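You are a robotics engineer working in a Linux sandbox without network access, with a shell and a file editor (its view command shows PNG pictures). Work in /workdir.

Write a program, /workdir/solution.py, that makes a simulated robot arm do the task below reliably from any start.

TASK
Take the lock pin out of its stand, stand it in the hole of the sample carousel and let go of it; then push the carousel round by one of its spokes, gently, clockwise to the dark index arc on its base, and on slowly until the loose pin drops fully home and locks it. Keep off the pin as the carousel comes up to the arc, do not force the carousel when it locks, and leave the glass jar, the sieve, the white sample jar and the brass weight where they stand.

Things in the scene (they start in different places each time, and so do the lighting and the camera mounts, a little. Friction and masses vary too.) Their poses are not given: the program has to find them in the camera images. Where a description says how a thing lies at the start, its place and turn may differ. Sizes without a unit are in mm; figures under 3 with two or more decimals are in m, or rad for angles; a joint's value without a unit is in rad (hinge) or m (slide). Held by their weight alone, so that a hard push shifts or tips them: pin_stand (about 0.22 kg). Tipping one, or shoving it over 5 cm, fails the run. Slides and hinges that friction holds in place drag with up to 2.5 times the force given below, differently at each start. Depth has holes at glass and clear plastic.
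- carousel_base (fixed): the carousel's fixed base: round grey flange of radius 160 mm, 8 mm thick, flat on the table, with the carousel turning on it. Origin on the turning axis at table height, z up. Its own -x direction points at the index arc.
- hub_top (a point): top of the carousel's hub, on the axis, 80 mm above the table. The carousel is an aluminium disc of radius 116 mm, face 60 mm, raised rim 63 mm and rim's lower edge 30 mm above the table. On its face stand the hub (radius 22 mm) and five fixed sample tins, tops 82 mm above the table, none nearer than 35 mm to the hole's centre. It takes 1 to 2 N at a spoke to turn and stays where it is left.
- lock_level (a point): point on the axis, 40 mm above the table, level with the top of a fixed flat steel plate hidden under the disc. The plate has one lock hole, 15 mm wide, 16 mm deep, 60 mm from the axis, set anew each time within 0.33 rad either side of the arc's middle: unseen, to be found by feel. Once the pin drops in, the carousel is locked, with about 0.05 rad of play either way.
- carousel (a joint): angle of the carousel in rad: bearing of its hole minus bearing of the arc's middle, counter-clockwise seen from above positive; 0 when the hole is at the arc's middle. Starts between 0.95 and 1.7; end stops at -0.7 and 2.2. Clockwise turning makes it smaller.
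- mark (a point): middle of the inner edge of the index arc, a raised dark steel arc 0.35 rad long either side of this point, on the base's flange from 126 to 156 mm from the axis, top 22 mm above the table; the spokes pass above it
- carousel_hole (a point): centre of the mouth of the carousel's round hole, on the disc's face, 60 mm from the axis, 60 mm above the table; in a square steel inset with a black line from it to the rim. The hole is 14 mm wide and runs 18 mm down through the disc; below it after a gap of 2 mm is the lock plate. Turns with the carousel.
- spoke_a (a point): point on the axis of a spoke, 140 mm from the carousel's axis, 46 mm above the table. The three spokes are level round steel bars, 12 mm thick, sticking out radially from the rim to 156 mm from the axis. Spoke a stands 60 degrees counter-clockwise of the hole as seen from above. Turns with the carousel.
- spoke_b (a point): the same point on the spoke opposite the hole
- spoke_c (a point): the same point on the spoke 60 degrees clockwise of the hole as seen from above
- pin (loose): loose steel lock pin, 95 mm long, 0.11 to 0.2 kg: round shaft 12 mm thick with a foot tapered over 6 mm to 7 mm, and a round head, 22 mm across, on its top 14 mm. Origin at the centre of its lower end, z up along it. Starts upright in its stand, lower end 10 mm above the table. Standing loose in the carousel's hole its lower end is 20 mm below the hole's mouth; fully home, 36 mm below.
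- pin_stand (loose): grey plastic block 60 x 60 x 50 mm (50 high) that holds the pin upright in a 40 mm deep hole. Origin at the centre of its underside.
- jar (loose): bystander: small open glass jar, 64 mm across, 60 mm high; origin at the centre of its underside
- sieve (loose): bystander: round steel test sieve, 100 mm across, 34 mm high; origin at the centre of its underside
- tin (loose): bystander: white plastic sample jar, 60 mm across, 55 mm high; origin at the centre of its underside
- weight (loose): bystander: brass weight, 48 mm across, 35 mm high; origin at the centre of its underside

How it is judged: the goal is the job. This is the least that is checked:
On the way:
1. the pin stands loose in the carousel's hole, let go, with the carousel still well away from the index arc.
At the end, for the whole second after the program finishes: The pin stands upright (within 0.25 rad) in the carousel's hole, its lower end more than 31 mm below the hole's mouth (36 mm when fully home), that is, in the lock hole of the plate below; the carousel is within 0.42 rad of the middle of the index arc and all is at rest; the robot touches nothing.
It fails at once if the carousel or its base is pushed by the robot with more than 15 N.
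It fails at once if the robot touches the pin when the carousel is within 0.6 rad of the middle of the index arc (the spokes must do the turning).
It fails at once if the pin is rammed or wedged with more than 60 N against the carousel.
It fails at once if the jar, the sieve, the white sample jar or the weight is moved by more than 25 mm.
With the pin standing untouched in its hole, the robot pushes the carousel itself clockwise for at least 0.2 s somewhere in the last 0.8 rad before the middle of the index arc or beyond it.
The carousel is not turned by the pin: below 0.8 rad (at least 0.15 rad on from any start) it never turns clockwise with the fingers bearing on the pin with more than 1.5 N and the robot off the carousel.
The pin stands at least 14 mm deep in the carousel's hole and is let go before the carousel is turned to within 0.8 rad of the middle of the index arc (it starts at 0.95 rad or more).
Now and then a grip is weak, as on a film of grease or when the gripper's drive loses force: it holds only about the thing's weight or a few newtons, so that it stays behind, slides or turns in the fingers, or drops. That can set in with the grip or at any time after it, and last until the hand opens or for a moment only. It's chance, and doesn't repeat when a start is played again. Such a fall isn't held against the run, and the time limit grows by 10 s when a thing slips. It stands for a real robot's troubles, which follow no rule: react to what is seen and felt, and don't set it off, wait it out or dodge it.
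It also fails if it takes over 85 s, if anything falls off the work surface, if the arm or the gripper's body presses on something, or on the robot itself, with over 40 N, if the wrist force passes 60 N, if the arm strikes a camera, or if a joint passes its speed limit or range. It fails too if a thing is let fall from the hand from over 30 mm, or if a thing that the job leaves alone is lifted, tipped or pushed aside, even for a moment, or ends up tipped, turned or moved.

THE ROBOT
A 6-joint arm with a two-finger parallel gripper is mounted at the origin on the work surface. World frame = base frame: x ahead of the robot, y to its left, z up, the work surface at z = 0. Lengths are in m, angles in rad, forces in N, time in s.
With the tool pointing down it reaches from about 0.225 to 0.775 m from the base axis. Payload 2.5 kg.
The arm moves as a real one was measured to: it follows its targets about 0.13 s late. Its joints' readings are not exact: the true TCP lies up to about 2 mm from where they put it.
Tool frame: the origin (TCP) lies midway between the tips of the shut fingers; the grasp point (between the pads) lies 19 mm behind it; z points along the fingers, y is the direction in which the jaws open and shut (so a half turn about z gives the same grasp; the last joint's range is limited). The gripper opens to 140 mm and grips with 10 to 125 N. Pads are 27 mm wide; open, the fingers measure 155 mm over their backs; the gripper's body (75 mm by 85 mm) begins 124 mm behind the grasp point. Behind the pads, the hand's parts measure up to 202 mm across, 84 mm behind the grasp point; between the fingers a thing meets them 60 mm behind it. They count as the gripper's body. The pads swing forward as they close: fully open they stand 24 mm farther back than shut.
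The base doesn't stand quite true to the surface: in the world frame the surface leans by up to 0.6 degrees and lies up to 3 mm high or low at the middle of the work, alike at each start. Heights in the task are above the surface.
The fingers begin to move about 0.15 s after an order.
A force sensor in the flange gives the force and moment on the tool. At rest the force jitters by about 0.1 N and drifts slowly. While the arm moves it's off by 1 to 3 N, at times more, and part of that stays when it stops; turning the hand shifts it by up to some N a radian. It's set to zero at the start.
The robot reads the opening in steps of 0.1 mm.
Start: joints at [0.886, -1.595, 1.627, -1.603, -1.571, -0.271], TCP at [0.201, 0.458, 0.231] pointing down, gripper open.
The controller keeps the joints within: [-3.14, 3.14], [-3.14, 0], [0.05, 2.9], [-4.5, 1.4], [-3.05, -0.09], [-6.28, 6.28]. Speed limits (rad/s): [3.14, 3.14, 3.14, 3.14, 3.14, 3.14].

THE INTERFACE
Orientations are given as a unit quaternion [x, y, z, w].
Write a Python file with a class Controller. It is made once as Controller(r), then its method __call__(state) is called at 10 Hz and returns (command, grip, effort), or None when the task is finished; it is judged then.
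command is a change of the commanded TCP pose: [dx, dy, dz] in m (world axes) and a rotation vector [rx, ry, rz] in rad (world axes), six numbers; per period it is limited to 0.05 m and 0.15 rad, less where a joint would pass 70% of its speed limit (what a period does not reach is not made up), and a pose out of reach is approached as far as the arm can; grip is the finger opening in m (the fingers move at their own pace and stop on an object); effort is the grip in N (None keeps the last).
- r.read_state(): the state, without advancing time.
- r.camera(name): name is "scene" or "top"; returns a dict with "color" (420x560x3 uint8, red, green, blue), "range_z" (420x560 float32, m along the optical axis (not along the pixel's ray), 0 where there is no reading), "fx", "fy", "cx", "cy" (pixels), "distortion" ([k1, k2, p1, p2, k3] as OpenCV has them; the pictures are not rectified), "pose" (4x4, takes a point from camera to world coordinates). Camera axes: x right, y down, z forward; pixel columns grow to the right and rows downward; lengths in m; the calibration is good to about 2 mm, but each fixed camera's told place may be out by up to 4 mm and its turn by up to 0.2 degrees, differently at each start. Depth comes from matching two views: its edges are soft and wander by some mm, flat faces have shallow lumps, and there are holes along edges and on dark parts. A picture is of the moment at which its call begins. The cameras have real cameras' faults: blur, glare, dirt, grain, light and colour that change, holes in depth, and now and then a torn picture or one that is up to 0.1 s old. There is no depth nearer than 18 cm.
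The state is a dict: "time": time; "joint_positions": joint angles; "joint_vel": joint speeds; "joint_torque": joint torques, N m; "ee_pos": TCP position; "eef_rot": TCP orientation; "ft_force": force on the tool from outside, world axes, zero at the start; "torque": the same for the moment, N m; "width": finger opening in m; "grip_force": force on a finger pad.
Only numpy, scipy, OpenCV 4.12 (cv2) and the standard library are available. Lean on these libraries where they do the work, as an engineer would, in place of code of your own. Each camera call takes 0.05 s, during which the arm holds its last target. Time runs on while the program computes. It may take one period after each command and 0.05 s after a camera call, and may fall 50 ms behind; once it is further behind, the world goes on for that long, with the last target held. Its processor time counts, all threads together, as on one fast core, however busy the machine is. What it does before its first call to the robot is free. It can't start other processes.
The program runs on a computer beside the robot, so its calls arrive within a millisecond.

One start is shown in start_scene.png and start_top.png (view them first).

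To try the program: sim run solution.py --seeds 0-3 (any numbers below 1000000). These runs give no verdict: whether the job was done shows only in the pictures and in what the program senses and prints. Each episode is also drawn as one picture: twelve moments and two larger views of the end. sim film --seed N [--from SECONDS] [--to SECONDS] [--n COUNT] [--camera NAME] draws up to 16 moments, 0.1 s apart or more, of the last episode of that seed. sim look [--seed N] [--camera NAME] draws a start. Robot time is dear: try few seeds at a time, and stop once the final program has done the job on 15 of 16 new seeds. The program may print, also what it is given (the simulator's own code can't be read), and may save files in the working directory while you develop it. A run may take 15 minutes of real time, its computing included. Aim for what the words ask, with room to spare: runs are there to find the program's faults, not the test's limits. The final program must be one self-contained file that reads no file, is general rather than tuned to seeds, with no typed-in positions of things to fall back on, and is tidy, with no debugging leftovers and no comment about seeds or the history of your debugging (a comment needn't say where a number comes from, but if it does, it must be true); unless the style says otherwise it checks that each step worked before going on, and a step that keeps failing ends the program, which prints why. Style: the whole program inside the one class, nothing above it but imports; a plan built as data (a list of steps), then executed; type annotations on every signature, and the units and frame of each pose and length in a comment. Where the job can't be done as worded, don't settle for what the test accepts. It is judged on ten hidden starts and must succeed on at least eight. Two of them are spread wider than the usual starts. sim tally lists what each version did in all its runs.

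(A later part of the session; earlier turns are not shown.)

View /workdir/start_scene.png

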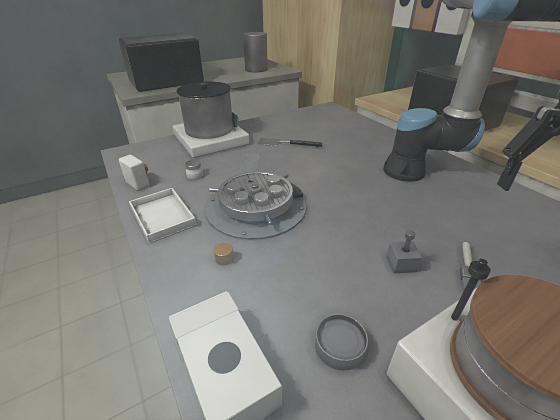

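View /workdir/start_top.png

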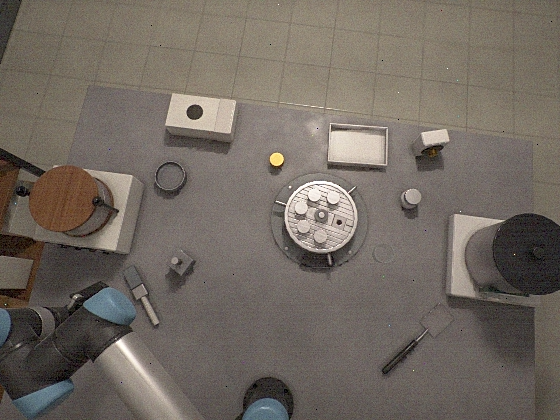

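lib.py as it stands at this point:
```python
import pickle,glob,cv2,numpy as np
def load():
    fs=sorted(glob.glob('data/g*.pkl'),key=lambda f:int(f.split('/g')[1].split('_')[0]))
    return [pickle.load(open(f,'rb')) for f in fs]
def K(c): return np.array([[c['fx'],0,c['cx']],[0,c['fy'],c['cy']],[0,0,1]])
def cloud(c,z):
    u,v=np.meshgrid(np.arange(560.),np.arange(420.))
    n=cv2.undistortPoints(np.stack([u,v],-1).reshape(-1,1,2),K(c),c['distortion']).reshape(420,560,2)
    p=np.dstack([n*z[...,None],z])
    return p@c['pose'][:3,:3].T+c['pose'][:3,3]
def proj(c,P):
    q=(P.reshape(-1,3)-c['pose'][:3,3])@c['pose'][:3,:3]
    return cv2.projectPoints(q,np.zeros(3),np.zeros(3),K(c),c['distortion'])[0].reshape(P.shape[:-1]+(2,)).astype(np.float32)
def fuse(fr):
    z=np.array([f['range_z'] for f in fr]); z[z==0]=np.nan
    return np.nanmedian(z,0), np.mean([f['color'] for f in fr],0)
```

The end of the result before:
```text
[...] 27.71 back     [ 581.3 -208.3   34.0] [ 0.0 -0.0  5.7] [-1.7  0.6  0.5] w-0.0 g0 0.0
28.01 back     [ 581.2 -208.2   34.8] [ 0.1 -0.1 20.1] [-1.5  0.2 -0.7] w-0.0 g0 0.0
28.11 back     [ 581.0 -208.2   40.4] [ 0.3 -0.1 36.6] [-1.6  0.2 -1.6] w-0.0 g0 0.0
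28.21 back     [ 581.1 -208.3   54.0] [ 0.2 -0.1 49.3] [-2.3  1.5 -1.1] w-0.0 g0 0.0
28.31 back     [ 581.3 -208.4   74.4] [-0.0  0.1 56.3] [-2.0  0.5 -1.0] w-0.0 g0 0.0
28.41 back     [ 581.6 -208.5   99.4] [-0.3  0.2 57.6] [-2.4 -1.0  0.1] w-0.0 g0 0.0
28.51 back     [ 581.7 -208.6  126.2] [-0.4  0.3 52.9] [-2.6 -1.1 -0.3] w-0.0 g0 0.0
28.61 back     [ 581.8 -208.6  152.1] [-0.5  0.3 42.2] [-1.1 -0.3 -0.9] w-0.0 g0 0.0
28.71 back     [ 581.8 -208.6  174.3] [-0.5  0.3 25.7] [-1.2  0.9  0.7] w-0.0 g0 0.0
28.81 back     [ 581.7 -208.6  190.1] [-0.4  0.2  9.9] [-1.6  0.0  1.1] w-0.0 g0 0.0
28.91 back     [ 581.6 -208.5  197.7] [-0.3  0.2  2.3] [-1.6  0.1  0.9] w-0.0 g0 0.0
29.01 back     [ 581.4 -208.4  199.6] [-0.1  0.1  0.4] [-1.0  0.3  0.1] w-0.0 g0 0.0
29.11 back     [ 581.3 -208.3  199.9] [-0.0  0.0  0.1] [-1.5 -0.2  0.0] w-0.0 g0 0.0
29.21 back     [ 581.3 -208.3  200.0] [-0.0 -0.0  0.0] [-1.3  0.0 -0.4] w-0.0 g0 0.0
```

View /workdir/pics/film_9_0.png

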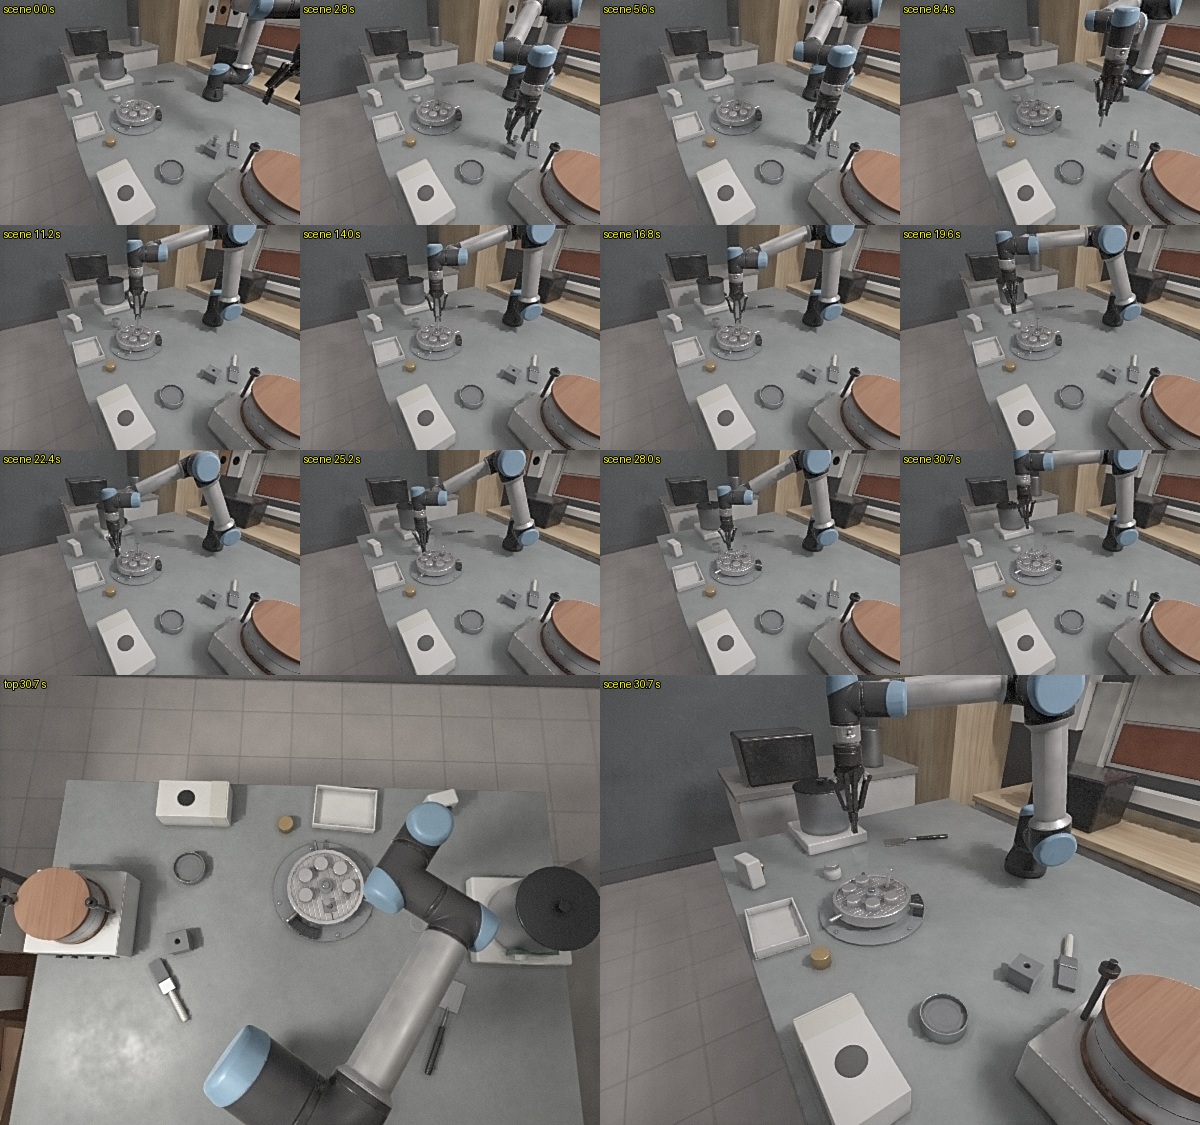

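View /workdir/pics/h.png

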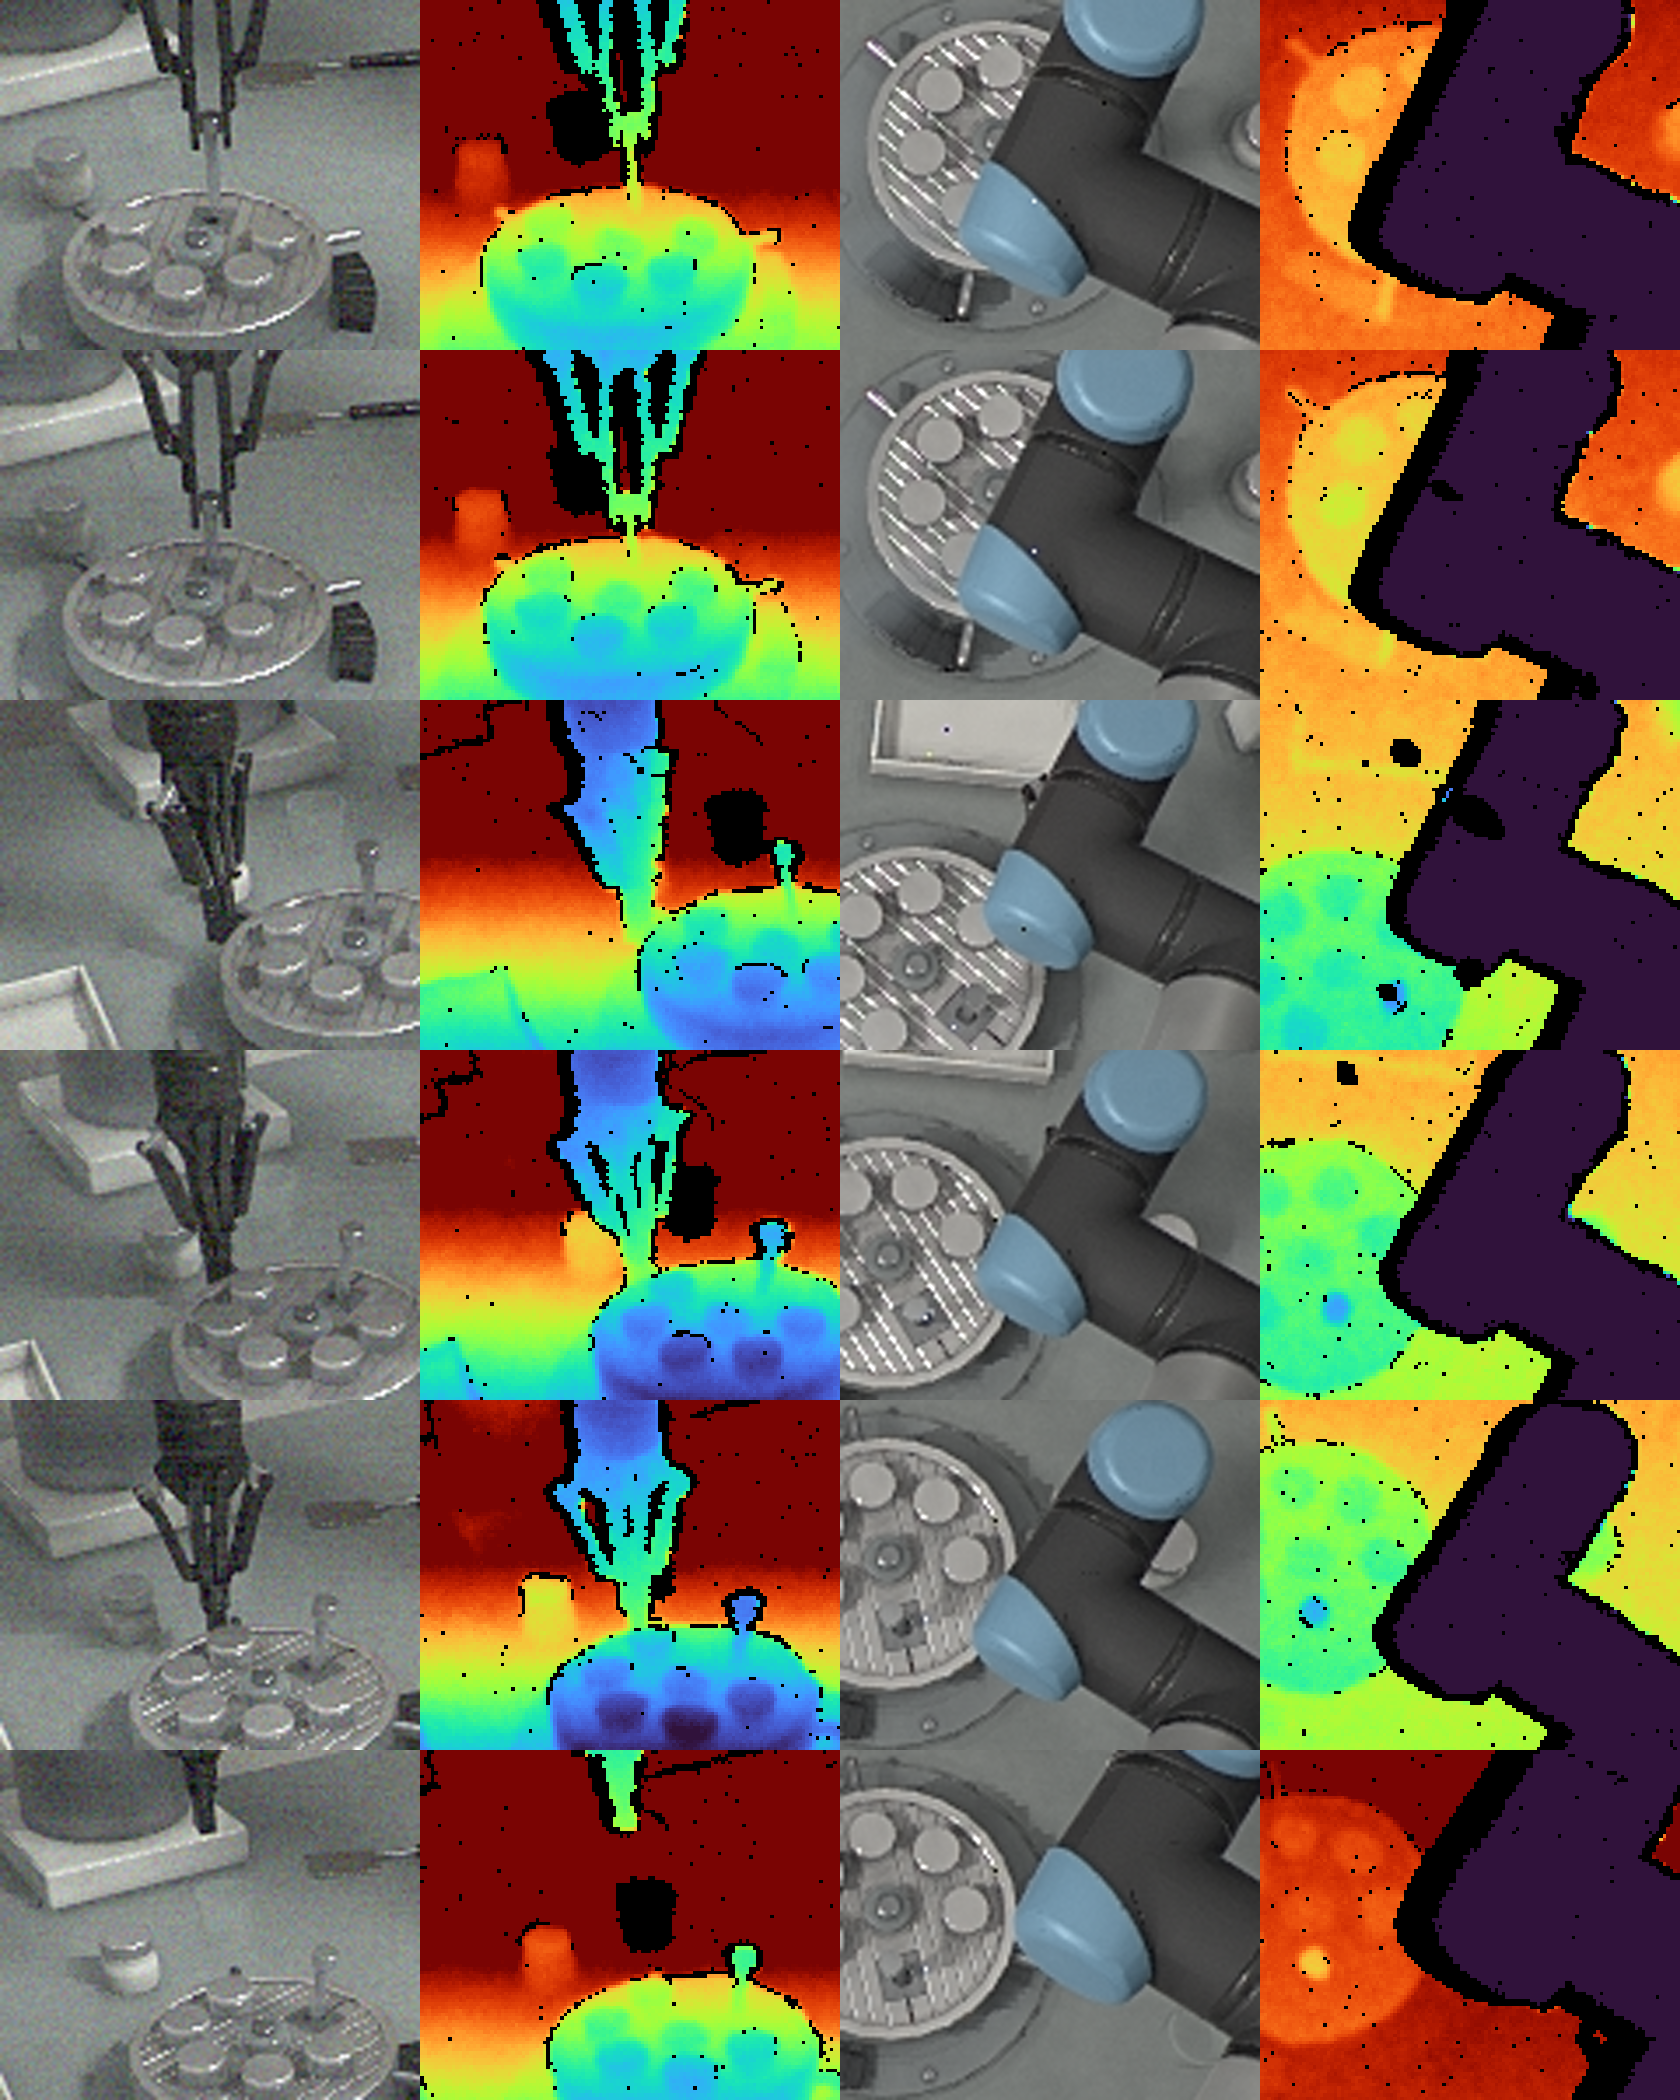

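```bash
cd /workdir; cat > solution.py <<'E'
import itertools
from collections.abc import Callable, Generator
from types import SimpleNamespace
from typing import Any

import cv2
import numpy as np
from scipy import ndimage
from scipy.optimize import least_squares
from scipy.spatial.transform import Rotation


class Controller:
    """Stands the lock pin in the carousel's hole and turns the carousel until the pin drops home.

    Units are m, rad, N and s. Unless a comment says otherwise, every point, direction and pose
    is in the table frame: the world frame, levelled so that z = 0 is the work surface.
    A bearing is an angle about that z axis. The pin's axis points from its foot to its head.
    """

    class Failure(Exception):
        """A step did not work."""

    class Hopeless(Exception):
        """A step did not work, and repeating it cannot help."""

    Array = np.ndarray
    Motion = Generator[None, None, Any]  # yields once per control period

    PERIOD = 0.1  # s
    UP = np.array([0.0, 0.0, 1.0])
    JAW = np.array([0.0, 1.0, 0.0])  # tool frame

    # The pin, m: radii, and lengths from its foot.
    SHAFT_RADIUS, HEAD_RADIUS = 0.006, 0.011
    SHAFT_LENGTH, HEAD_MIDDLE, PIN_LENGTH = 0.081, 0.088, 0.095
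    # Heights above the table, m.
    FOOT_IN_STAND, FOOT_LOOSE, FOOT_HOME, FOOT_CARRIED = 0.010, 0.040, 0.024, 0.140
    FACE_HEIGHT, PUSH_HEIGHT, TRAVEL_HEIGHT = 0.060, 0.035, 0.200
    # Distances from the carousel's axis, m.
    HOLE_RADIUS, PUSH_RADIUS = 0.060, 0.143
    # The hand, m: half a pad's width, the TCP's distance from the wrist, the head's depth in the fingers.
    HALF_PAD, WRIST_TO_TCP, BITE = 0.0135, 0.345, 0.032
    EFFORT = 40.0  # N
    # The obstacle map: its corner (x, y) and its cell size, m.
    MAP_CORNER, MAP_CELL = np.array([-0.2, -1.0]), 0.004

    def __init__(self, r: Any) -> None:
        self.r = r
        self.state = r.read_state()
        self.cameras: dict[str, SimpleNamespace] = {}
        self.first_view = self._look("top", 7)
        # Table frame to world frame, from the mean of the planes that the two cameras see.
        plane = (self.first_view.plane + self._look("scene", 2).plane) / 2
        self.table_rot, self.table_pos = self._levelling(plane), plane[2] * self.UP
        self.obstacles = self._obstacle_map(self.first_view)

        self.pos, self.rot = self._tcp()  # commanded TCP pose
        self.sent = self.parked = (self.pos, self.rot)  # TCP poses: last sent, and out of the cameras' way
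        self.grip = self.state["width"]  # commanded opening, m
        self.shift = np.zeros(3)  # m, added to a point seen by the top camera to give the arm's point
        self.carousel: SimpleNamespace | None = None
        self.pin: SimpleNamespace | None = None  # foot (m) and axis, as the top camera saw them
        self.held: SimpleNamespace | None = None  # foot (m) and axis in the tool frame, and width (m)
        self.seated = False

        # A step that fails sends the program back to the step named by "retry".
        # The steps marked "fetch" are passed over once the pin is seen standing in the hole.
        self.plan = [
            dict(name="survey", do=self._survey, retry="survey", tries=4, fetch=False),
            dict(name="pick", do=self._pick, retry="survey", tries=4, fetch=True),
            dict(name="carry", do=self._carry, retry="survey", tries=4, fetch=True),
            dict(name="insert", do=self._insert, retry="survey", tries=3, fetch=True),
            dict(name="let go", do=self._let_go, retry="survey", tries=3, fetch=True),
            dict(name="turn", do=self._turn, retry="turn", tries=4, fetch=False),
        ]
        self.run = self._execute()

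    def __call__(self, state: dict[str, Any]) -> tuple[Array, float, float] | None:
        """Advances the plan; returns the change of the TCP pose (world axes), the opening and the effort."""
        self.state = state
        try:
            next(self.run)
        except StopIteration:
            return None
        step = self.table_rot.apply([self.pos - self.sent[0], (self.rot * self.sent[1].inv()).as_rotvec()])
        self.sent = (self.pos, self.rot)
        return step.ravel(), self.grip, self.EFFORT

    def _execute(self) -> Motion:
        names = [step["name"] for step in self.plan]
        failures = dict.fromkeys(names, 0)
        index = 0
        while index < len(self.plan):
            step = self.plan[index]
            try:
                if not (step["fetch"] and self.seated):
                    yield from step["do"]()
                index += 1
            except (self.Failure, self.Hopeless) as why:
                print(f"{self.state['time']:.1f} s: step '{step['name']}' failed: {why}")
                failures[step["name"]] += 1
                if isinstance(why, self.Hopeless) or failures[step["name"]] >= step["tries"]:
                    print("Giving up.")
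                    return
                index = names.index(step["retry"])
        print(f"{self.state['time']:.1f} s: the pin is home and the carousel is locked.")

    # ------------------------------------------------------------------ steps

    def _survey(self) -> Motion:
        """Finds the carousel and the pin, wherever it is, with the arm out of the way."""
        self.held = None
        if self.carousel is not None:
            self.grip = max(self.grip, 0.05)
            yield from self._wait(4)
            yield from self._park()
        top = self._look("top", 7)
        self.carousel = self._find_carousel(top, self._look("scene", 3))
        self.seated = self._foot_height(top) is not None and self._stands_in_hole(top)
        if not self.seated:
            self.pin = self._find_pin_in_stand(top) or self._find_fallen_pin(top)
            if self.pin is None:
                raise self.Failure("the pin is not to be seen")

    def _pick(self) -> Motion:
        """Grips the pin and notes how it sits in the hand."""
        upright = self.pin.axis[2] > 0.95
        foot, width = yield from (self._reach_upright_pin() if upright else self._reach_fallen_pin())
        self.grip = 0.0
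        yield from self._wait(6)
        if abs(self.state["width"] - width) > 0.006:
            raise self.Failure(f"the fingers closed to {self.state['width'] * 1000:.0f} mm")
        if self.state["grip_force"] < self.EFFORT / 2:
            raise self.Failure(f"the fingers grip with only {self.state['grip_force']:.1f} N")
        in_plane = 1 - self.JAW  # the pads centre the pin and bring it parallel to themselves
        axis = self.rot.inv().apply(self.UP if upright else self.pin.axis) * in_plane
        self.held = SimpleNamespace(foot=self.rot.inv().apply(foot - self.pos) * in_plane,
                                    axis=axis / np.linalg.norm(axis), width=self.state["width"])

    def _carry(self) -> Motion:
        """Brings the pin upright over the hole, and corrects for any slide or turn in the fingers."""
        yield from self._move(np.r_[self.pos[:2], self.TRAVEL_HEIGHT], speed=0.2, settle=0)
        sight = self.carousel.sight
        across = np.cross(self.UP, sight)
        for _ in range(3):
            # With the jaws along the line of sight, the scene camera sees the plane in which the pin can swing.
            options = [Rotation.align_vectors([self.UP, jaw], [self.held.axis, self.JAW])[0] for jaw in (sight, -sight)]
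            rot = min(options, key=lambda r: (r * self.rot.inv()).magnitude()
                      + 20 * np.hypot(*self._wrist(self.carousel.hole, r)[:2]))
            foot = np.r_[(self.carousel.hole + self.shift)[:2], self.FOOT_CARRIED]
            yield from self._move(foot - rot.apply(self.held.foot), rot, speed=0.35)
            seen = self._see_held_foot()
            if seen is None:
                raise self.Hopeless("the fingers hold something, but no pin hangs from them")
            aside, height = seen
            slid = height - self.FOOT_CARRIED
            if abs(slid) > 0.007:
                self.held.foot = self.held.foot + slid * self.held.axis
            if abs(aside) < 0.008:
                self.held.foot = self.held.foot + rot.inv().apply(0.7 * aside * across)
                return
            head = self.held.foot + self.HEAD_MIDDLE * self.held.axis
            axis = self.HEAD_MIDDLE * self.held.axis - rot.inv().apply(aside * across)
            self.held.axis = axis / np.linalg.norm(axis)
            self.held.foot = head - self.HEAD_MIDDLE * self.held.axis
        raise self.Hopeless("the pin will not hang upright in the fingers")

    def _insert(self) -> Motion:
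        """Lowers the pin into the hole, trying spots round it whenever the foot lands on the face."""
        mouth = self.carousel.hole + self.shift - self.rot.apply(self.held.foot)  # TCP with the foot at the mouth
        yield from self._move(mouth + 0.008 * self.UP, speed=0.15)
        zero = yield from self._tare()
        rings = ((0.0, 1), (0.0048, 6), (0.0095, 12))  # radius (m) and number of spots
        spots = [mouth + radius * self._unit(2 * np.pi * k / n) for radius, n in rings for k in range(n)]
        face = mouth[2]  # TCP height at which the foot meets the face
        for spot, following in itertools.pairwise(spots + spots[:1]):
            yield from self._settle_pin(face - 0.027, zero)
            if self.pos[2] < face - 0.012:
                return
            face, landed = self.pos[2], self.pos
            yield from self._move(landed + 0.0025 * self.UP, settle=2)
            zero = yield from self._tare(2)
            if (yield from self._creep(np.r_[following[:2], self.pos[2]], 0.012, 2.5, zero)):
                # Only the hole's wall can stop the foot sideways.
                yield from self._move(np.r_[landed[:2], self.pos[2]], settle=2)
                yield from self._settle_pin(face - 0.027, zero)
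                return
        raise self.Hopeless("the hole was not found by feel")

    def _let_go(self) -> Motion:
        """Releases the pin and checks that it stands in the hole."""
        self.held, self.grip = None, 0.044
        yield from self._wait(5)
        yield from self._move(np.r_[self.pos[:2], self.TRAVEL_HEIGHT], speed=0.2, settle=0)
        self.grip = 0.0
        yield from self._move(*self._pusher_pose(self._choose_spoke(), 0.28, self.TRAVEL_HEIGHT))
        height = yield from self._check_foot_height()
        if height is None or abs(height - self.FOOT_LOOSE) > 0.008:
            raise self.Failure("the pin does not stand in the hole")
        self.seated = True

    def _turn(self) -> Motion:
        """Pushes a spoke clockwise with the shut fingers until the carousel resists, then checks the pin."""
        touching = 0.125  # rad by which the TCP trails the spoke that it pushes
        self.grip = 0.0
        spoke, trail = self._choose_spoke(), 0.28
        yield from self._move(*self._pusher_pose(spoke, trail, self.TRAVEL_HEIGHT), settle=0)
        yield from self._move(*self._pusher_pose(spoke, trail, self.PUSH_HEIGHT), speed=0.15)
        zero = yield from self._tare()
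        loads: list[tuple[float, float]] = []  # N: on the pads, and on the wrist against the push
        resisted = False
        while not resisted and (angle := self.carousel.angle + trail - touching) > -0.53:
            speed = np.interp(angle, (0.45, 0.55), (0.0045, 0.02))  # m/s; slow wherever the lock may be
            trail -= speed * self.PERIOD / self.PUSH_RADIUS
            self.pos, self.rot = self._pusher_pose(spoke, trail, self.PUSH_HEIGHT)
            yield
            backward = np.cross(self.UP, self.pos - self.carousel.centre - self.shift) / self.PUSH_RADIUS
            loads.append((self.state["grip_force"], (self.state["ft_force"] - zero) @ backward))
            # The wrist sensor drifts as the hand turns, so loads are judged against the recent past.
            rise = np.array(loads[-1]) - np.median(loads[-20:], axis=0)
            pushing = trail < touching - 0.08
            resisted = (rise > ((0.6, 2.5) if pushing and angle < 0.45 else (3.5, 7.5))).any()
        self.pos, self.rot = self._pusher_pose(spoke, trail + 0.02, self.PUSH_HEIGHT)
        yield from self._wait(3)
        yield from self._move(*self._pusher_pose(spoke, trail + 0.06, self.PUSH_HEIGHT), settle=2)
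        yield from self._move(np.r_[self.pos[:2], self.TRAVEL_HEIGHT], speed=0.2)
        self.carousel.angle += min(trail - touching, 0.0)
        self.carousel.hole = self._on_carousel(0.0, self.HOLE_RADIUS, self.FACE_HEIGHT)
        height = yield from self._check_foot_height()
        if height is None:
            raise self.Hopeless("the pin is no longer seen in the hole")
        if height > self.FOOT_HOME + 0.007:
            if not resisted:
                raise self.Hopeless("the hole has passed the whole arc and the pin has not dropped")
            raise self.Failure("the carousel resisted, but the pin is not home")

    # ------------------------------------------------------------------ parts of steps

    def _reach_upright_pin(self) -> Motion:
        """Centres the open fingers on the head; returns the foot's place and the width to grip (m)."""
        foot = self.pin.foot + self.shift
        target = foot + self.HEAD_MIDDLE * self.pin.axis - self.BITE * self.UP
        along_sight = np.arctan2(self.carousel.sight[1], self.carousel.sight[0])
        options = [self._pointing_down(along_sight + turn) for turn in (0, -0.4, 0.4, -0.8, 0.8, 1.57)]
        rot = max(options, key=lambda r: min(self._clearance(target - self.shift, r, 0.06), 0.005))
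        self.grip = 0.06
        yield from self._move(np.r_[target[:2], self.TRAVEL_HEIGHT], rot, speed=0.4, settle=0)
        yield from self._move(target, speed=0.2, settle=1)
        self.grip = 0.046
        yield from self._wait(3)
        zero = yield from self._tare()
        # Closing slowly, a pad that meets the head early tells how far the camera is out.
        jaw = rot.apply(self.JAW)
        while self.grip > 2 * self.HEAD_RADIUS - 0.001:
            self.grip -= 0.001
            yield
            gap = self.state["width"] / 2 - self.HEAD_RADIUS
            if self.state["grip_force"] > 0.12 and gap > 0.0005:
                push = (self.state["ft_force"] - zero) @ jaw
                self.grip = self.state["width"]
                push += (((yield from self._tare(2)) - zero) @ jaw) * 2
                error = np.sign(push) * (gap + 0.001) * jaw
                self.shift = self.shift + error
                yield from self._move(target + error, settle=3)
                break
        return self.pos + (self.BITE - self.HEAD_MIDDLE) * self.UP, 2 * self.HEAD_RADIUS

    def _reach_fallen_pin(self) -> Motion:
        """Sets the pads' lower corners astride the pin; returns the foot's place and the width to grip (m).

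        The hand leans over the head end, so that it leans the other way once the pin is upright.
        """
        foot, axis = self.pin.foot, self.pin.axis
        jaw = np.cross(self.UP, axis) / np.hypot(*axis[:2])
        headward, slope = np.cross(jaw, self.UP), np.arcsin(axis[2])
        holds = ((self.HEAD_MIDDLE, self.HEAD_RADIUS), (0.052, self.SHAFT_RADIUS))  # m from the foot, radius
        options = []
        for opening, (station, radius), lean in itertools.product((0.05, 0.036), holds, (0.75, 0.55, 0.38)):
            lean = min(lean, np.pi / 2 - slope)
            rot = Rotation.from_rotvec(lean * jaw) * self._pointing_down(np.arctan2(jaw[1], jaw[0]))
            drop = 0.0113 if radius == self.HEAD_RADIUS else 0.0094  # m from the axis down to the table
            corner = foot + station * axis - drop * self.UP
            pos = corner + self.HALF_PAD * (np.sin(lean) * self.UP - np.cos(lean) * headward)
            wrist = self._wrist(pos, rot)
            if np.pi / 2 - slope - lean < 1.25 and np.hypot(*wrist[:2]) > 0.24 and np.linalg.norm(wrist) < 0.88:
                options.append((min(self._clearance(pos, rot, opening), -0.007), pos, rot, opening, radius))
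        if not options:
            raise self.Hopeless("the fallen pin is out of reach")
        room, pos, rot, self.grip, radius = max(options, key=lambda option: option[0])
        if room < -0.03:
            raise self.Hopeless("there is no room for the fingers round the fallen pin")
        pos, foot = pos + self.shift, foot + self.shift
        yield from self._move(np.r_[pos[:2], self.TRAVEL_HEIGHT], rot, speed=0.4, settle=0)
        yield from self._move(pos + 0.025 * self.UP, speed=0.2)
        zero = yield from self._tare()
        over_carousel = np.hypot(*(pos - self.carousel.centre)[:2]) < 0.2
        touched = yield from self._creep(pos - 0.009 * self.UP, 0.005 if over_carousel else 0.01, 2.0, zero)
        if touched:
            floor = self.pos[2] + 0.0015  # the open pads stand a little farther back than shut ones
            if floor - pos[2] > 0.012:
                raise self.Failure("the fingers met something above the pin")
            if abs(floor - pos[2]) < 0.007:
                foot = foot + (floor - pos[2]) * self.UP
            pos = np.r_[pos[:2], floor + 0.0015]
        yield from self._move(pos, settle=2)
        return foot, 2 * radius

    def _settle_pin(self, lowest: float, zero: Array) -> Motion:
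        """Lowers the pin, yielding sideways, until it rests on something or the TCP is at height lowest."""
        resting = stalled = 0
        while self.pos[2] > lowest and resting < 3 and stalled < 15:
            force = self.state["ft_force"] - zero
            sideways = np.hypot(*force[:2])
            give = 0.00012 * max(sideways - 0.5, 0.0) / max(sideways, 1e-6) * np.r_[force[:2], 0.0]
            sink = np.clip(0.00055 * (1 - force[2] / 4.5), -0.0004, 0.00055)
            resting = resting + 1 if force[2] > 2.0 and sideways < 0.25 * force[2] else 0
            stalled = stalled + 1 if force[2] > 3.5 else 0
            self.pos = self.pos + give.clip(-0.0005, 0.0005) - sink * self.UP
            yield from self._wait(1)
        self.pos = np.r_[self.pos[:2], self._tcp()[0][2]]

    def _choose_spoke(self) -> float:
        """The bearing, from the hole, of the spoke whose path is within reach and freest of bystanders."""
        def merit(spoke: float) -> tuple[float, float]:
            sweep = spoke + np.linspace(0.3, -self.carousel.angle - 0.4, 40)
            path = self._on_carousel(sweep, self.PUSH_RADIUS, 0.0)
            reach = np.hypot(path[:, 0], path[:, 1])
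            beside = self._obstacle_height(self._on_carousel(sweep, self.PUSH_RADIUS + 0.032, 0.0))
            return min(reach.min() - 0.25, 0.73 - reach.max(), 0.0), -np.sum(beside > 0.03) // 4
        if self.carousel.spoke is None:
            self.carousel.spoke = max((np.pi / 3, -np.pi / 3, np.pi), key=merit)
        return self.carousel.spoke

    def _pusher_pose(self, spoke: float, trail: float, height: float) -> tuple[Array, Rotation]:
        """The TCP pose at the given height (m), trail (rad) counter-clockwise of a spoke, jaws along the push."""
        halfway = self.carousel.arc + 0.6 + spoke
        turn = self.carousel.angle + trail - 0.6
        rot = Rotation.from_rotvec(turn * self.UP) * self._pointing_down(halfway + np.pi / 2)
        return self._on_carousel(spoke + trail, self.PUSH_RADIUS, height) + self.shift, rot

    def _on_carousel(self, bearing: float | Array, radius: float, height: float) -> Array:
        """The point at a bearing from the hole, at a radius from the axis and a height (m)."""
        carousel = self.carousel
        return carousel.centre + radius * self._unit(carousel.arc + carousel.angle + bearing) + height * self.UP

    def _check_foot_height(self) -> Motion:
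        """Returns the height (m) of the foot of the pin in the hole, or None; parks the arm if it hides the pin."""
        for name in ("top", "scene"):
            height = self._foot_height(self._look(name, 5))
            if height is not None:
                return height
        yield from self._park()
        return self._foot_height(self._look("top", 7))

    # ------------------------------------------------------------------ motion

    def _tcp(self) -> tuple[Array, Rotation]:
        """The measured TCP pose."""
        to_table = self.table_rot.inv()
        return to_table.apply(self.state["ee_pos"] - self.table_pos), to_table * Rotation.from_quat(self.state["eef_rot"])

    def _wrist(self, pos: Array, rot: Rotation) -> Array:
        """The wrist's place for a TCP pose."""
        return pos - self.WRIST_TO_TCP * rot.apply(self.UP)

    @staticmethod
    def _unit(bearing: float | Array) -> Array:
        """The level unit vector at a bearing."""
        return np.stack([np.cos(bearing), np.sin(bearing), np.zeros_like(bearing)], -1)

    def _pointing_down(self, jaw_bearing: float) -> Rotation:
        """The tool pointing down with its jaws along a bearing; of the two, that nearer the parked turn."""
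        jaws = self._unit(jaw_bearing + np.array([0.0, np.pi]))
        options = [Rotation.from_matrix(np.c_[np.cross(self.UP, jaw), jaw, -self.UP]) for jaw in jaws]
        return min(options, key=lambda r: (r * self.parked[1].inv()).magnitude())

    def _attitude(self, rot: Rotation) -> Array:
        """The tool's lean about x and y, and its turn about z, from the parked pose (rad)."""
        change = rot * self.parked[1].inv()
        lean = Rotation.align_vectors(change.apply(self.UP), self.UP)[0]
        return np.r_[lean.as_rotvec()[:2], (lean.inv() * change).as_rotvec()[2]]

    def _wait(self, periods: int) -> Motion:
        """Lets periods pass, watching that a held pin stays between the fingers."""
        for _ in range(periods):
            yield
            if self.held is not None and self.state["width"] < self.held.width - 0.007:
                raise self.Failure("the pin slipped out of the fingers")

    def _tare(self, periods: int = 3) -> Motion:
        """Returns the mean wrist force (N, world axes) over some periods."""
        forces = []
        for _ in range(periods):
            yield from self._wait(1)
            forces.append(self.state["ft_force"])
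        return np.mean(forces, axis=0)

    def _move(self, pos: Array, rot: Rotation | None = None, speed: float = 0.3, settle: int = 4) -> Motion:
        """Eases the TCP along a line to a pose at up to speed (m/s), then waits settle periods."""
        start, attitude = self.pos, self._attitude(self.rot)
        turn = np.zeros(3) if rot is None else self._attitude(rot) - attitude
        length = np.linalg.norm(pos - start)
        duration = max(1.5 * length / speed, 1.1 * np.linalg.norm(turn), np.sqrt(5 * length), self.PERIOD)
        for phase in np.linspace(0, 1, int(np.ceil(duration / self.PERIOD)) + 1)[1:]:
            share = phase**2 * (3 - 2 * phase)
            x, y, z = attitude + share * turn
            self.pos = start + share * (pos - start)
            self.rot = Rotation.from_rotvec([x, y, 0]) * Rotation.from_rotvec([0, 0, z]) * self.parked[1]
            yield from self._wait(1)
        yield from self._wait(settle)
        if settle >= 4:
            # The arm drops what it cannot do in a period, so the command is taken up from where the arm is.
            reached = self._tcp()
            if np.linalg.norm(reached[0] - pos) > 0.002 or (reached[1] * self.rot.inv()).magnitude() > 0.02:
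                self.sent = reached
                yield from self._wait(6)
                if np.linalg.norm(self._tcp()[0] - pos) > 0.004:
                    raise self.Hopeless("the arm cannot reach its target")

    def _creep(self, pos: Array, speed: float, limit: float, zero: Array) -> Motion:
        """Moves the TCP towards pos at speed (m/s); stops and returns True at a resistance of limit (N)."""
        start, length = self.pos, np.linalg.norm(pos - self.pos)
        periods = int(np.ceil(length / (speed * self.PERIOD)))
        for count in range(1, periods + 3):
            self.pos = start + min(count / periods, 1.0) * (pos - start)
            yield from self._wait(1)
            if (self.state["ft_force"] - zero) @ (start - pos) > limit * length:
                self.pos = self._tcp()[0]
                return True
        return False

    def _park(self) -> Motion:
        """Lifts the hand and takes it back to where it started."""
        yield from self._move(np.r_[self.pos[:2], max(self.pos[2], self.TRAVEL_HEIGHT)], speed=0.25, settle=0)
        yield from self._move(*self.parked, speed=0.5)

    # ------------------------------------------------------------------ cameras

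    @staticmethod
    def _levelling(plane: Array) -> Rotation:
        """Table axes to world axes, for the world plane z = plane . (x, y, 1)."""
        return Rotation.from_rotvec([plane[1], -plane[0], 0.0])

    def _calibrate(self, shot: dict[str, Any], depth: Array) -> SimpleNamespace:
        """A camera's origin (m), axes and pixel rays in the table frame, levelled on the table that it sees."""
        matrix = np.array([[shot["fx"], 0, shot["cx"]], [0, shot["fy"], shot["cy"]], [0, 0, 1]])
        pixels = np.indices(depth.shape, float)[::-1].reshape(2, -1).T.copy()
        flat = cv2.undistortPoints(pixels[:, None], matrix, shot["distortion"]).reshape(*depth.shape, 2)
        axes, origin = shot["pose"][:3, :3], shot["pose"][:3, 3]  # world frame, as are rays and points
        rays = np.dstack([flat, np.ones(depth.shape)]) @ axes.T
        points = (origin + rays * depth[..., None])[::3, ::3].reshape(-1, 3)
        points = points[(np.hypot(*points.T[:2]) < 0.85) & (points[:, 0] > 0.15) & (abs(points[:, 2]) < 0.03)]
        basis = np.c_[points[:, :2], np.ones(len(points))]
        keep = np.ones(len(points), bool)
        for band in (0.01, 0.006, 0.004, 0.003, 0.003):
            plane = np.linalg.lstsq(basis[keep], points[keep, 2], rcond=None)[0]
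            keep = abs(basis @ plane - points[:, 2]) < band
        level = self._levelling(plane).as_matrix()
        return SimpleNamespace(plane=plane, matrix=matrix, distortion=shot["distortion"], rays=rays @ level,
                               axes=level.T @ axes, origin=(origin - plane[2] * self.UP) @ level)

    def _look(self, name: str, frames: int) -> SimpleNamespace:
        """The median of several pictures: gray, depth (m along the optical axis, or NaN) and points (m)."""
        shots = [self.r.camera(name) for _ in range(frames)]
        depths = np.sort([shot["range_z"] for shot in shots], axis=0)
        valid = (depths > 0).sum(0)
        depth = np.take_along_axis(depths, (frames - 1 - valid // 2)[None], 0)[0].astype(float)
        depth[valid <= frames // 3] = np.nan
        gray = np.median([cv2.cvtColor(shot["color"], cv2.COLOR_RGB2GRAY) for shot in shots], axis=0)
        if name not in self.cameras:
            self.cameras[name] = self._calibrate(shots[0], depth)
        camera = self.cameras[name]
        return SimpleNamespace(**vars(camera), gray=gray, depth=depth,
                               points=camera.origin + camera.rays * depth[..., None])

    @staticmethod
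    def _project(view: SimpleNamespace, points: Array) -> Array:
        """The pixels (column, row) at which points appear."""
        local = (points.reshape(-1, 3) - view.origin) @ view.axes
        pixels = cv2.projectPoints(local, np.zeros(3), np.zeros(3), view.matrix, view.distortion)[0]
        return pixels.reshape(*points.shape[:-1], 2).astype(np.float32)

    def _sample(self, view: SimpleNamespace, image: Array, points: Array) -> Array:
        """An image's values where a grid of points appears."""
        return cv2.remap(image.astype(np.float32), self._project(view, points), None, cv2.INTER_LINEAR)

    @staticmethod
    def _grid(middle: Array, half: float, step: float) -> Array:
        """A level square of points round middle, half (m) to each side, step (m) apart."""
        x, y = np.mgrid[-half:half + step / 2:step, -half:half + step / 2:step]
        return middle + np.dstack([x, y, np.zeros_like(x)])

    # ------------------------------------------------------------------ obstacles

    def _obstacle_map(self, view: SimpleNamespace) -> Array:
        """The greatest height (m) in and next to each cell, without the arm; holes in depth count as glass."""
        glass = view.rays[ndimage.binary_opening(np.isnan(view.depth), iterations=1)]
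        glass = view.origin + glass * ((0.06 - view.origin[2]) / glass[:, 2:])
        points = np.r_[view.points[view.points[..., 2] < 0.32], glass]
        cells = ((points[:, :2] - self.MAP_CORNER) / self.MAP_CELL).round().astype(int).clip(0, 499)
        heights = np.zeros((500, 500))
        np.maximum.at(heights, tuple(cells.T), points[:, 2])
        return ndimage.maximum_filter(ndimage.median_filter(heights, 3), 3)

    def _obstacle_height(self, points: Array) -> Array:
        """The height (m) of what stands under each point."""
        cells = (points[:, :2] - self.MAP_CORNER) / self.MAP_CELL
        return ndimage.map_coordinates(self.obstacles, cells.T, order=0)

    def _clearance(self, pos: Array, rot: Rotation, opening: float) -> float:
        """The least height (m) of the hand above the obstacles, for a TCP pose and an opening (m)."""
        stations = (0.0, 0.06, 0.1, 0.24, 0.4)  # m behind the TCP; the outline is in the tool frame
        outline = []
        for back in np.arange(0.0, 0.4, 0.008):
            half_x = np.interp(back, stations, (self.HALF_PAD, self.HALF_PAD, 0.038, 0.045, 0.06))
            half_y = np.interp(back, stations, (opening / 2 + 0.008, opening / 2 + 0.015, 0.08, 0.08, 0.06))
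            ys = np.linspace(opening / 2 if back < 0.075 else 0.0, half_y, 3)
            outline += itertools.product((-half_x, 0.0, half_x), np.r_[ys, -ys], (-back,))
        points = pos + rot.apply(outline)
        return float(np.min(points[:, 2] - self._obstacle_height(points)))

    # ------------------------------------------------------------------ finding the carousel

    def _find_carousel(self, top: SimpleNamespace, scene: SimpleNamespace) -> SimpleNamespace:
        """The axis's foot and the hole's mouth (m), the arc's bearing and the hole's angle from it (rad)."""
        heights = top.points[..., 2]
        grid = self._grid(np.array([0.5, 0.0, self.FACE_HEIGHT]), 0.6, 0.006)  # covers the arm's reach
        level = self._sample(top, heights, grid)
        radius = np.hypot(*np.mgrid[-25:26, -25:26]) * 0.006
        disc, skirt = radius < 0.11, (radius > 0.125) & (radius < 0.15)
        match = cv2.filter2D(1.0 * (abs(level - 0.07) < 0.02), -1, disc / disc.sum())
        match *= cv2.filter2D(1.0 * (level < 0.035), -1, skirt / skirt.sum())
        if match.max() < 0.6:
            raise self.Failure("the carousel is not to be seen")
        centre = grid.reshape(-1, 3)[match.argmax()] * (1 - self.UP)
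        bearings = np.radians(np.arange(0, 360, 0.5))

        def ring(radii: Array, height: float) -> Array:
            """Heights (m) seen at each radius (m) and bearing round the axis, looking at the given height."""
            return self._sample(top, heights, centre + radii[:, None, None] * self._unit(bearings) + height * self.UP)

        reach = 0.1 + 0.001 * (ring(np.arange(0.1, 0.135, 0.001), 0.062) > 0.045).sum(0)
        rim = (centre + reach[:, None] * self._unit(bearings))[:, :2]
        centre[:2] = least_squares(lambda p: np.hypot(*(rim - p[:2]).T) - p[2], [*centre[:2], 0.116],
                                   loss="cauchy", f_scale=0.0015).x[:2]

        # The hole lies midway between two spokes, in the gap between the tins.
        outside = np.arange(0.13, 0.151, 0.003)
        bars = (np.nan_to_num(ring(outside, 0.048)) - 0.025).clip(0, 0.025).mean(0)
        spoke = ndimage.gaussian_filter1d(bars, 4, mode="wrap").reshape(3, -1).sum(0).argmax()
        tins = ndimage.uniform_filter1d((ring(np.arange(0.05, 0.09, 0.005), 0.08) > 0.072).mean(0), 160, mode="wrap")
        bearing = bearings[min((spoke + np.array([120, 360, 600])) % 720, key=lambda i: tins[i])]
        guess = centre + self.HOLE_RADIUS * self._unit(bearing) + self.FACE_HEIGHT * self.UP

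        flange = ring(outside, 0.022)
        raised = np.where(flange < 0.03, (flange - 0.015).clip(-0.005, 0.005), 0.002).mean(0)
        raised = ndimage.uniform_filter1d(raised, 80, mode="wrap")
        arc = bearings[raised.argmax()]
        angle = (bearing - arc + np.pi) % (2 * np.pi) - np.pi
        if raised.max() < 0.001 or not 0.7 < angle < 2.3:
            raise self.Failure("the index arc is not seen where it can be")

        hole = self._dark_spot(top, guess, 0.006)
        hole = guess if hole is None else hole
        in_scene = self._dark_spot(scene, hole, 0.015)
        if in_scene is None and self.carousel is not None:
            in_scene = self.carousel.in_scene
        sight = (hole - scene.origin) * (1 - self.UP)
        return SimpleNamespace(centre=centre, hole=hole, arc=arc, angle=angle, spoke=None,
                               in_scene=in_scene, sight=sight / np.linalg.norm(sight))

    def _dark_spot(self, view: SimpleNamespace, near: Array, within: float) -> Array | None:
        """The middle of a hole-sized dark spot level with a point and within a distance (m) of it."""
        grid = self._grid(near, 0.035, 0.0005)
        patch = self._sample(view, view.gray, grid)
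        contrast = cv2.GaussianBlur(patch, (0, 0), 8) / cv2.GaussianBlur(patch, (0, 0), 18)
        distance = np.linalg.norm(grid - near, axis=-1)
        best = np.unravel_index(np.where(distance < within, contrast, np.inf).argmin(), distance.shape)
        return grid[best] if contrast[best] < 0.92 and distance[best] < within - 0.001 else None

    # ------------------------------------------------------------------ finding the pin

    @staticmethod
    def _hit_cylinder(origin: Array, rays: Array, base: Array, axis: Array, radius: float, length: float) -> Array:
        """The depth (m) at which each ray meets a cylinder, or infinity."""
        along, rate = (origin - base) @ axis, rays @ axis
        off, drift = origin - base - along * axis, rays - rate[..., None] * axis
        a, b = (drift * drift).sum(-1), drift @ off
        root = np.sqrt((b * b - a * (off @ off - radius**2)).clip(0))
        caps = -along / rate, (length - along) / rate
        near = np.maximum((-b - root) / a, np.minimum(*caps))
        return np.where(near < np.minimum((-b + root) / a, np.maximum(*caps)), near, np.inf)

    def _hit_pin(self, origin: Array, rays: Array, foot: Array, axis: Array) -> Array:
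        """The depth (m) at which each ray meets the pin, or infinity."""
        neck, head_length = foot + self.SHAFT_LENGTH * axis, self.PIN_LENGTH - self.SHAFT_LENGTH
        return np.minimum(self._hit_cylinder(origin, rays, foot, axis, self.SHAFT_RADIUS, self.SHAFT_LENGTH),
                          self._hit_cylinder(origin, rays, neck, axis, self.HEAD_RADIUS, head_length))

    def _hit_stand(self, origin: Array, rays: Array, place: Array, bearing: float) -> Array:
        """The depth (m) at which each ray meets the stand, standing at place (x, y), or infinity."""
        axes, half = Rotation.from_rotvec(bearing * self.UP).as_matrix(), np.array([0.03, 0.03, 0.025])
        start, rate = (origin - np.r_[place, half[2]]) @ axes, rays @ axes
        faces = (-half - start) / rate, (half - start) / rate
        near = np.minimum(*faces).max(-1)
        return np.where(near < np.maximum(*faces).min(-1), near, np.inf)

    def _fit(self, view: SimpleNamespace, middle: Array, background: Array, hit: Callable[[Array, Array], Array],
             guesses: list[Array], steps: list[float]) -> tuple[Array, float]:
        """Fits a solid, drawn by hit(parameters, rays) over a background depth, to the depth round middle (m).

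        Returns the parameters and the share of the solid's own relief that the picture does not bear out.
        """
        corners = self._project(view, middle + 0.06 * np.array(list(itertools.product((-1, 1), repeat=3))))
        (left, upper), (right, lower) = corners.min(0).astype(int).clip(0), corners.max(0).astype(int)
        window = np.s_[upper:lower, left:right]
        seen = background[window] - view.depth[window]
        rays, behind = (cv2.resize(image[window], None, fx=2, fy=2) for image in (view.rays, background))

        def relief(p: Array) -> Array:
            sharp = cv2.resize((behind - hit(p, rays)).clip(0), seen.shape[::-1], interpolation=cv2.INTER_AREA)
            return cv2.GaussianBlur(sharp, (0, 0), 1.0)

        def residual(p: Array) -> Array:
            return np.nan_to_num(relief(p) - seen).ravel()

        def jacobian(p: Array) -> Array:
            return np.array([(residual(p + e) - residual(p - e)) / (2 * e.sum()) for e in np.diag(steps)]).T

        guess = min(guesses, key=lambda p: abs(residual(p)).sum())
        fit = least_squares(residual, guess, jacobian, loss="soft_l1", f_scale=0.003, x_scale=steps, max_nfev=12)
        drawn = relief(fit.x).ravel()
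        solid = drawn > 0.003
        return fit.x, abs(fit.fun[solid]).sum() / drawn[solid].sum() if solid.sum() > 30 else np.inf

    @staticmethod
    def _blobs(view: SimpleNamespace, mask: Array, least: int, most: int) -> list[Array]:
        """The points (m) of each patch of a mask that is within reach and has least to most pixels."""
        labels, _ = ndimage.label(mask, np.ones((3, 3)))
        blobs = [view.points[box][labels[box] == i] for i, box in enumerate(ndimage.find_objects(labels), 1)]
        return [b for b in blobs if least <= len(b) <= most and 0.2 < np.hypot(*np.median(b, axis=0)[:2]) < 0.82]

    def _find_pin_in_stand(self, view: SimpleNamespace) -> SimpleNamespace | None:
        """The foot (m) and axis of the pin, if it is in its stand."""
        def hit(p: Controller.Array, rays: Controller.Array) -> Controller.Array:
            pin = self._hit_pin(view.origin, rays, np.r_[p[:2], self.FOOT_IN_STAND], self.UP)
            return np.minimum(pin, self._hit_stand(view.origin, rays, p[:2], p[2]))

        table = -view.origin[2] / view.rays[..., 2]
        fits = []
        for blob in self._blobs(view, view.points[..., 2] > 0.08, 6, 110):
            place = np.median(blob, axis=0)[:2]
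            if 0.09 < blob[:, 2].max() < 0.118:
                guesses = [np.r_[place, bearing] for bearing in np.arange(0, np.pi / 2, 0.26)]
                fits.append(self._fit(view, np.r_[place, 0.05], table, hit, guesses, [0.001, 0.001, 0.04]))
        p, misfit = min(fits, key=lambda fit: fit[1], default=(None, np.inf))
        return SimpleNamespace(foot=np.r_[p[:2], self.FOOT_IN_STAND], axis=self.UP) if misfit < 0.2 else None

    def _find_fallen_pin(self, view: SimpleNamespace) -> SimpleNamespace | None:
        """The foot (m) and axis of the pin, found as what has appeared since the first picture."""
        def pose(p: Controller.Array) -> tuple[Controller.Array, Controller.Array]:
            """Foot and axis from the middle (m), the axis's bearing and its slope (rad)."""
            axis = np.cos(p[4]) * self._unit(p[3]) + np.sin(p[4]) * self.UP
            return p[:3] - self.PIN_LENGTH / 2 * axis, axis

        def hit(p: Controller.Array, rays: Controller.Array) -> Controller.Array:
            return self._hit_pin(view.origin, rays, *pose(p))

        table = -view.origin[2] / view.rays[..., 2]
        background = np.where(self.first_view.points[..., 2] > 0.006, self.first_view.depth, table)
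        risen = cv2.GaussianBlur(np.nan_to_num(background - view.depth).clip(-0.02, 0.02), (0, 0), 0.8)
        fits = []
        for blob in self._blobs(view, (risen > 0.005) & (view.points[..., 2] < 0.18), 35, 500):
            mean = blob.mean(0)
            line = np.linalg.svd(blob - mean, full_matrices=False)[2][0]
            ends = np.percentile((blob - mean) @ line, (2, 98))
            middle = mean + ends.mean() * line - 0.004 * self.UP
            guesses = [np.r_[middle, np.arctan2(u[1], u[0]), slope] for u in (line, -line)
                       for slope in (np.arcsin(u[2]), 0.067)]
            summit = blob[blob[:, 2].argmax()]
            guesses.append(np.r_[summit - self.PIN_LENGTH / 2 * self.UP, 0.0, 1.5])
            fits.append(self._fit(view, middle, background, hit, guesses, [0.001, 0.001, 0.001, 0.02, 0.02]))
        p, misfit = min(fits, key=lambda fit: fit[1], default=(None, np.inf))
        if misfit > 0.45:
            return None
        if abs(p[4] - 0.067) < 0.08 and p[2] < 0.013:  # on the table it rests on its head and its foot
            p[2], p[4] = 0.0088, 0.067
        foot, axis = pose(p)
        return SimpleNamespace(foot=foot, axis=axis)

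    def _foot_height(self, view: SimpleNamespace) -> float | None:
        """The height (m) of the foot of a pin standing in the hole, from the top of its head, if that is seen."""
        points = view.points[abs(view.points[..., 2] - 0.135) < 0.035]
        head = points[np.hypot(*(points - self.carousel.hole)[:, :2].T) < 0.03]
        if not 12 <= len(head) <= 200:
            return None
        return np.percentile(head[:, 2], 85) - self.PIN_LENGTH

    def _stands_in_hole(self, view: SimpleNamespace) -> bool:
        return abs(self._foot_height(view) - self.FOOT_LOOSE) < 0.008

    def _see_held_foot(self) -> tuple[float, float] | None:
        """The held pin's foot in the scene camera: how far left of the hole, and how high (m)."""
        view = self._look("scene", 5)
        hole = self.carousel.hole if self.carousel.in_scene is None else self.carousel.in_scene
        asides, heights = np.arange(-0.05, 0.05, 0.001), np.arange(0.098, self.pos[2] - 0.025, 0.001)
        grid = (hole * (1 - self.UP) + heights[:, None, None] * self.UP
                + asides[:, None] * np.cross(self.UP, self.carousel.sight))
        near = abs(view.depth - (np.median(grid, axis=(0, 1)) - view.origin) @ view.axes[:, 2]) < 0.05
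        labels, _ = ndimage.label(self._sample(view, near, grid) > 0.5)
        hanging = np.isin(labels, labels[-1][labels[-1] > 0])
        rows, columns = np.nonzero(hanging)
        if len(rows) < 40:
            return None
        lowest = rows < rows.min() + 22
        return asides[columns[lowest]].mean(), heights[rows.min()]
E
cat > off.py <<'E'
import sys,time; from lib import *
import solution
np.set_printoptions(precision=4,suppress=True,linewidth=170)
class R:
    def __init__(s,d): s.d=d; s.i=0
    def read_state(s): return s.d['state']
    def camera(s,n): s.i+=1; return s.d[n][s.i%len(s.d[n])]
C=solution.Controller
f0=C._fit
def fit(s,*a):
    o=f0(s,*a); print('   fit',o); return o
C._fit=fit
if __name__=='__main__':
  for d in load():
    t=time.time(); c=C(R(d)); list(c._survey()); k=c.carousel
    print(round(time.time()-t,2),k.centre,'hole',k.hole,'dh',(k.hole-c._on_carousel(0,.06,.06))*1e3,'sc',None if k.in_scene is None else (k.in_scene-k.hole)*1e3,round(k.arc,2),round(k.angle,2),c.pin.foot,'spoke',round(c._choose_spoke(),2),
      [round(c._clearance(c.pin.foot+[0,0,.056],c._pointing_down(a),.06),3) for a in (1.05,.6,1.45,2.6)])
E
python3 off.py
```

```text
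Traceback (most recent call last):
  File "/workdir/off.py", line 15, in <module>
    t=time.time(); c=C(R(d)); list(c._survey()); k=c.carousel
                              ~~~~^^^^^^^^^^^^^
  File "/workdir/solution.py", line 119, in _survey
    self.carousel = self._find_carousel(top, self._look("scene", 3))
                    ~~~~~~~~~~~~~~~~~~~^^^^^^^^^^^^^^^^^^^^^^^^^^^^^
  File "/workdir/solution.py", line 539, in _find_carousel
    def ring(radii: Array, height: float) -> Array:
                    ^^^^^
NameError: name 'Array' is not defined. Did you mean: 'self.Array'?
```

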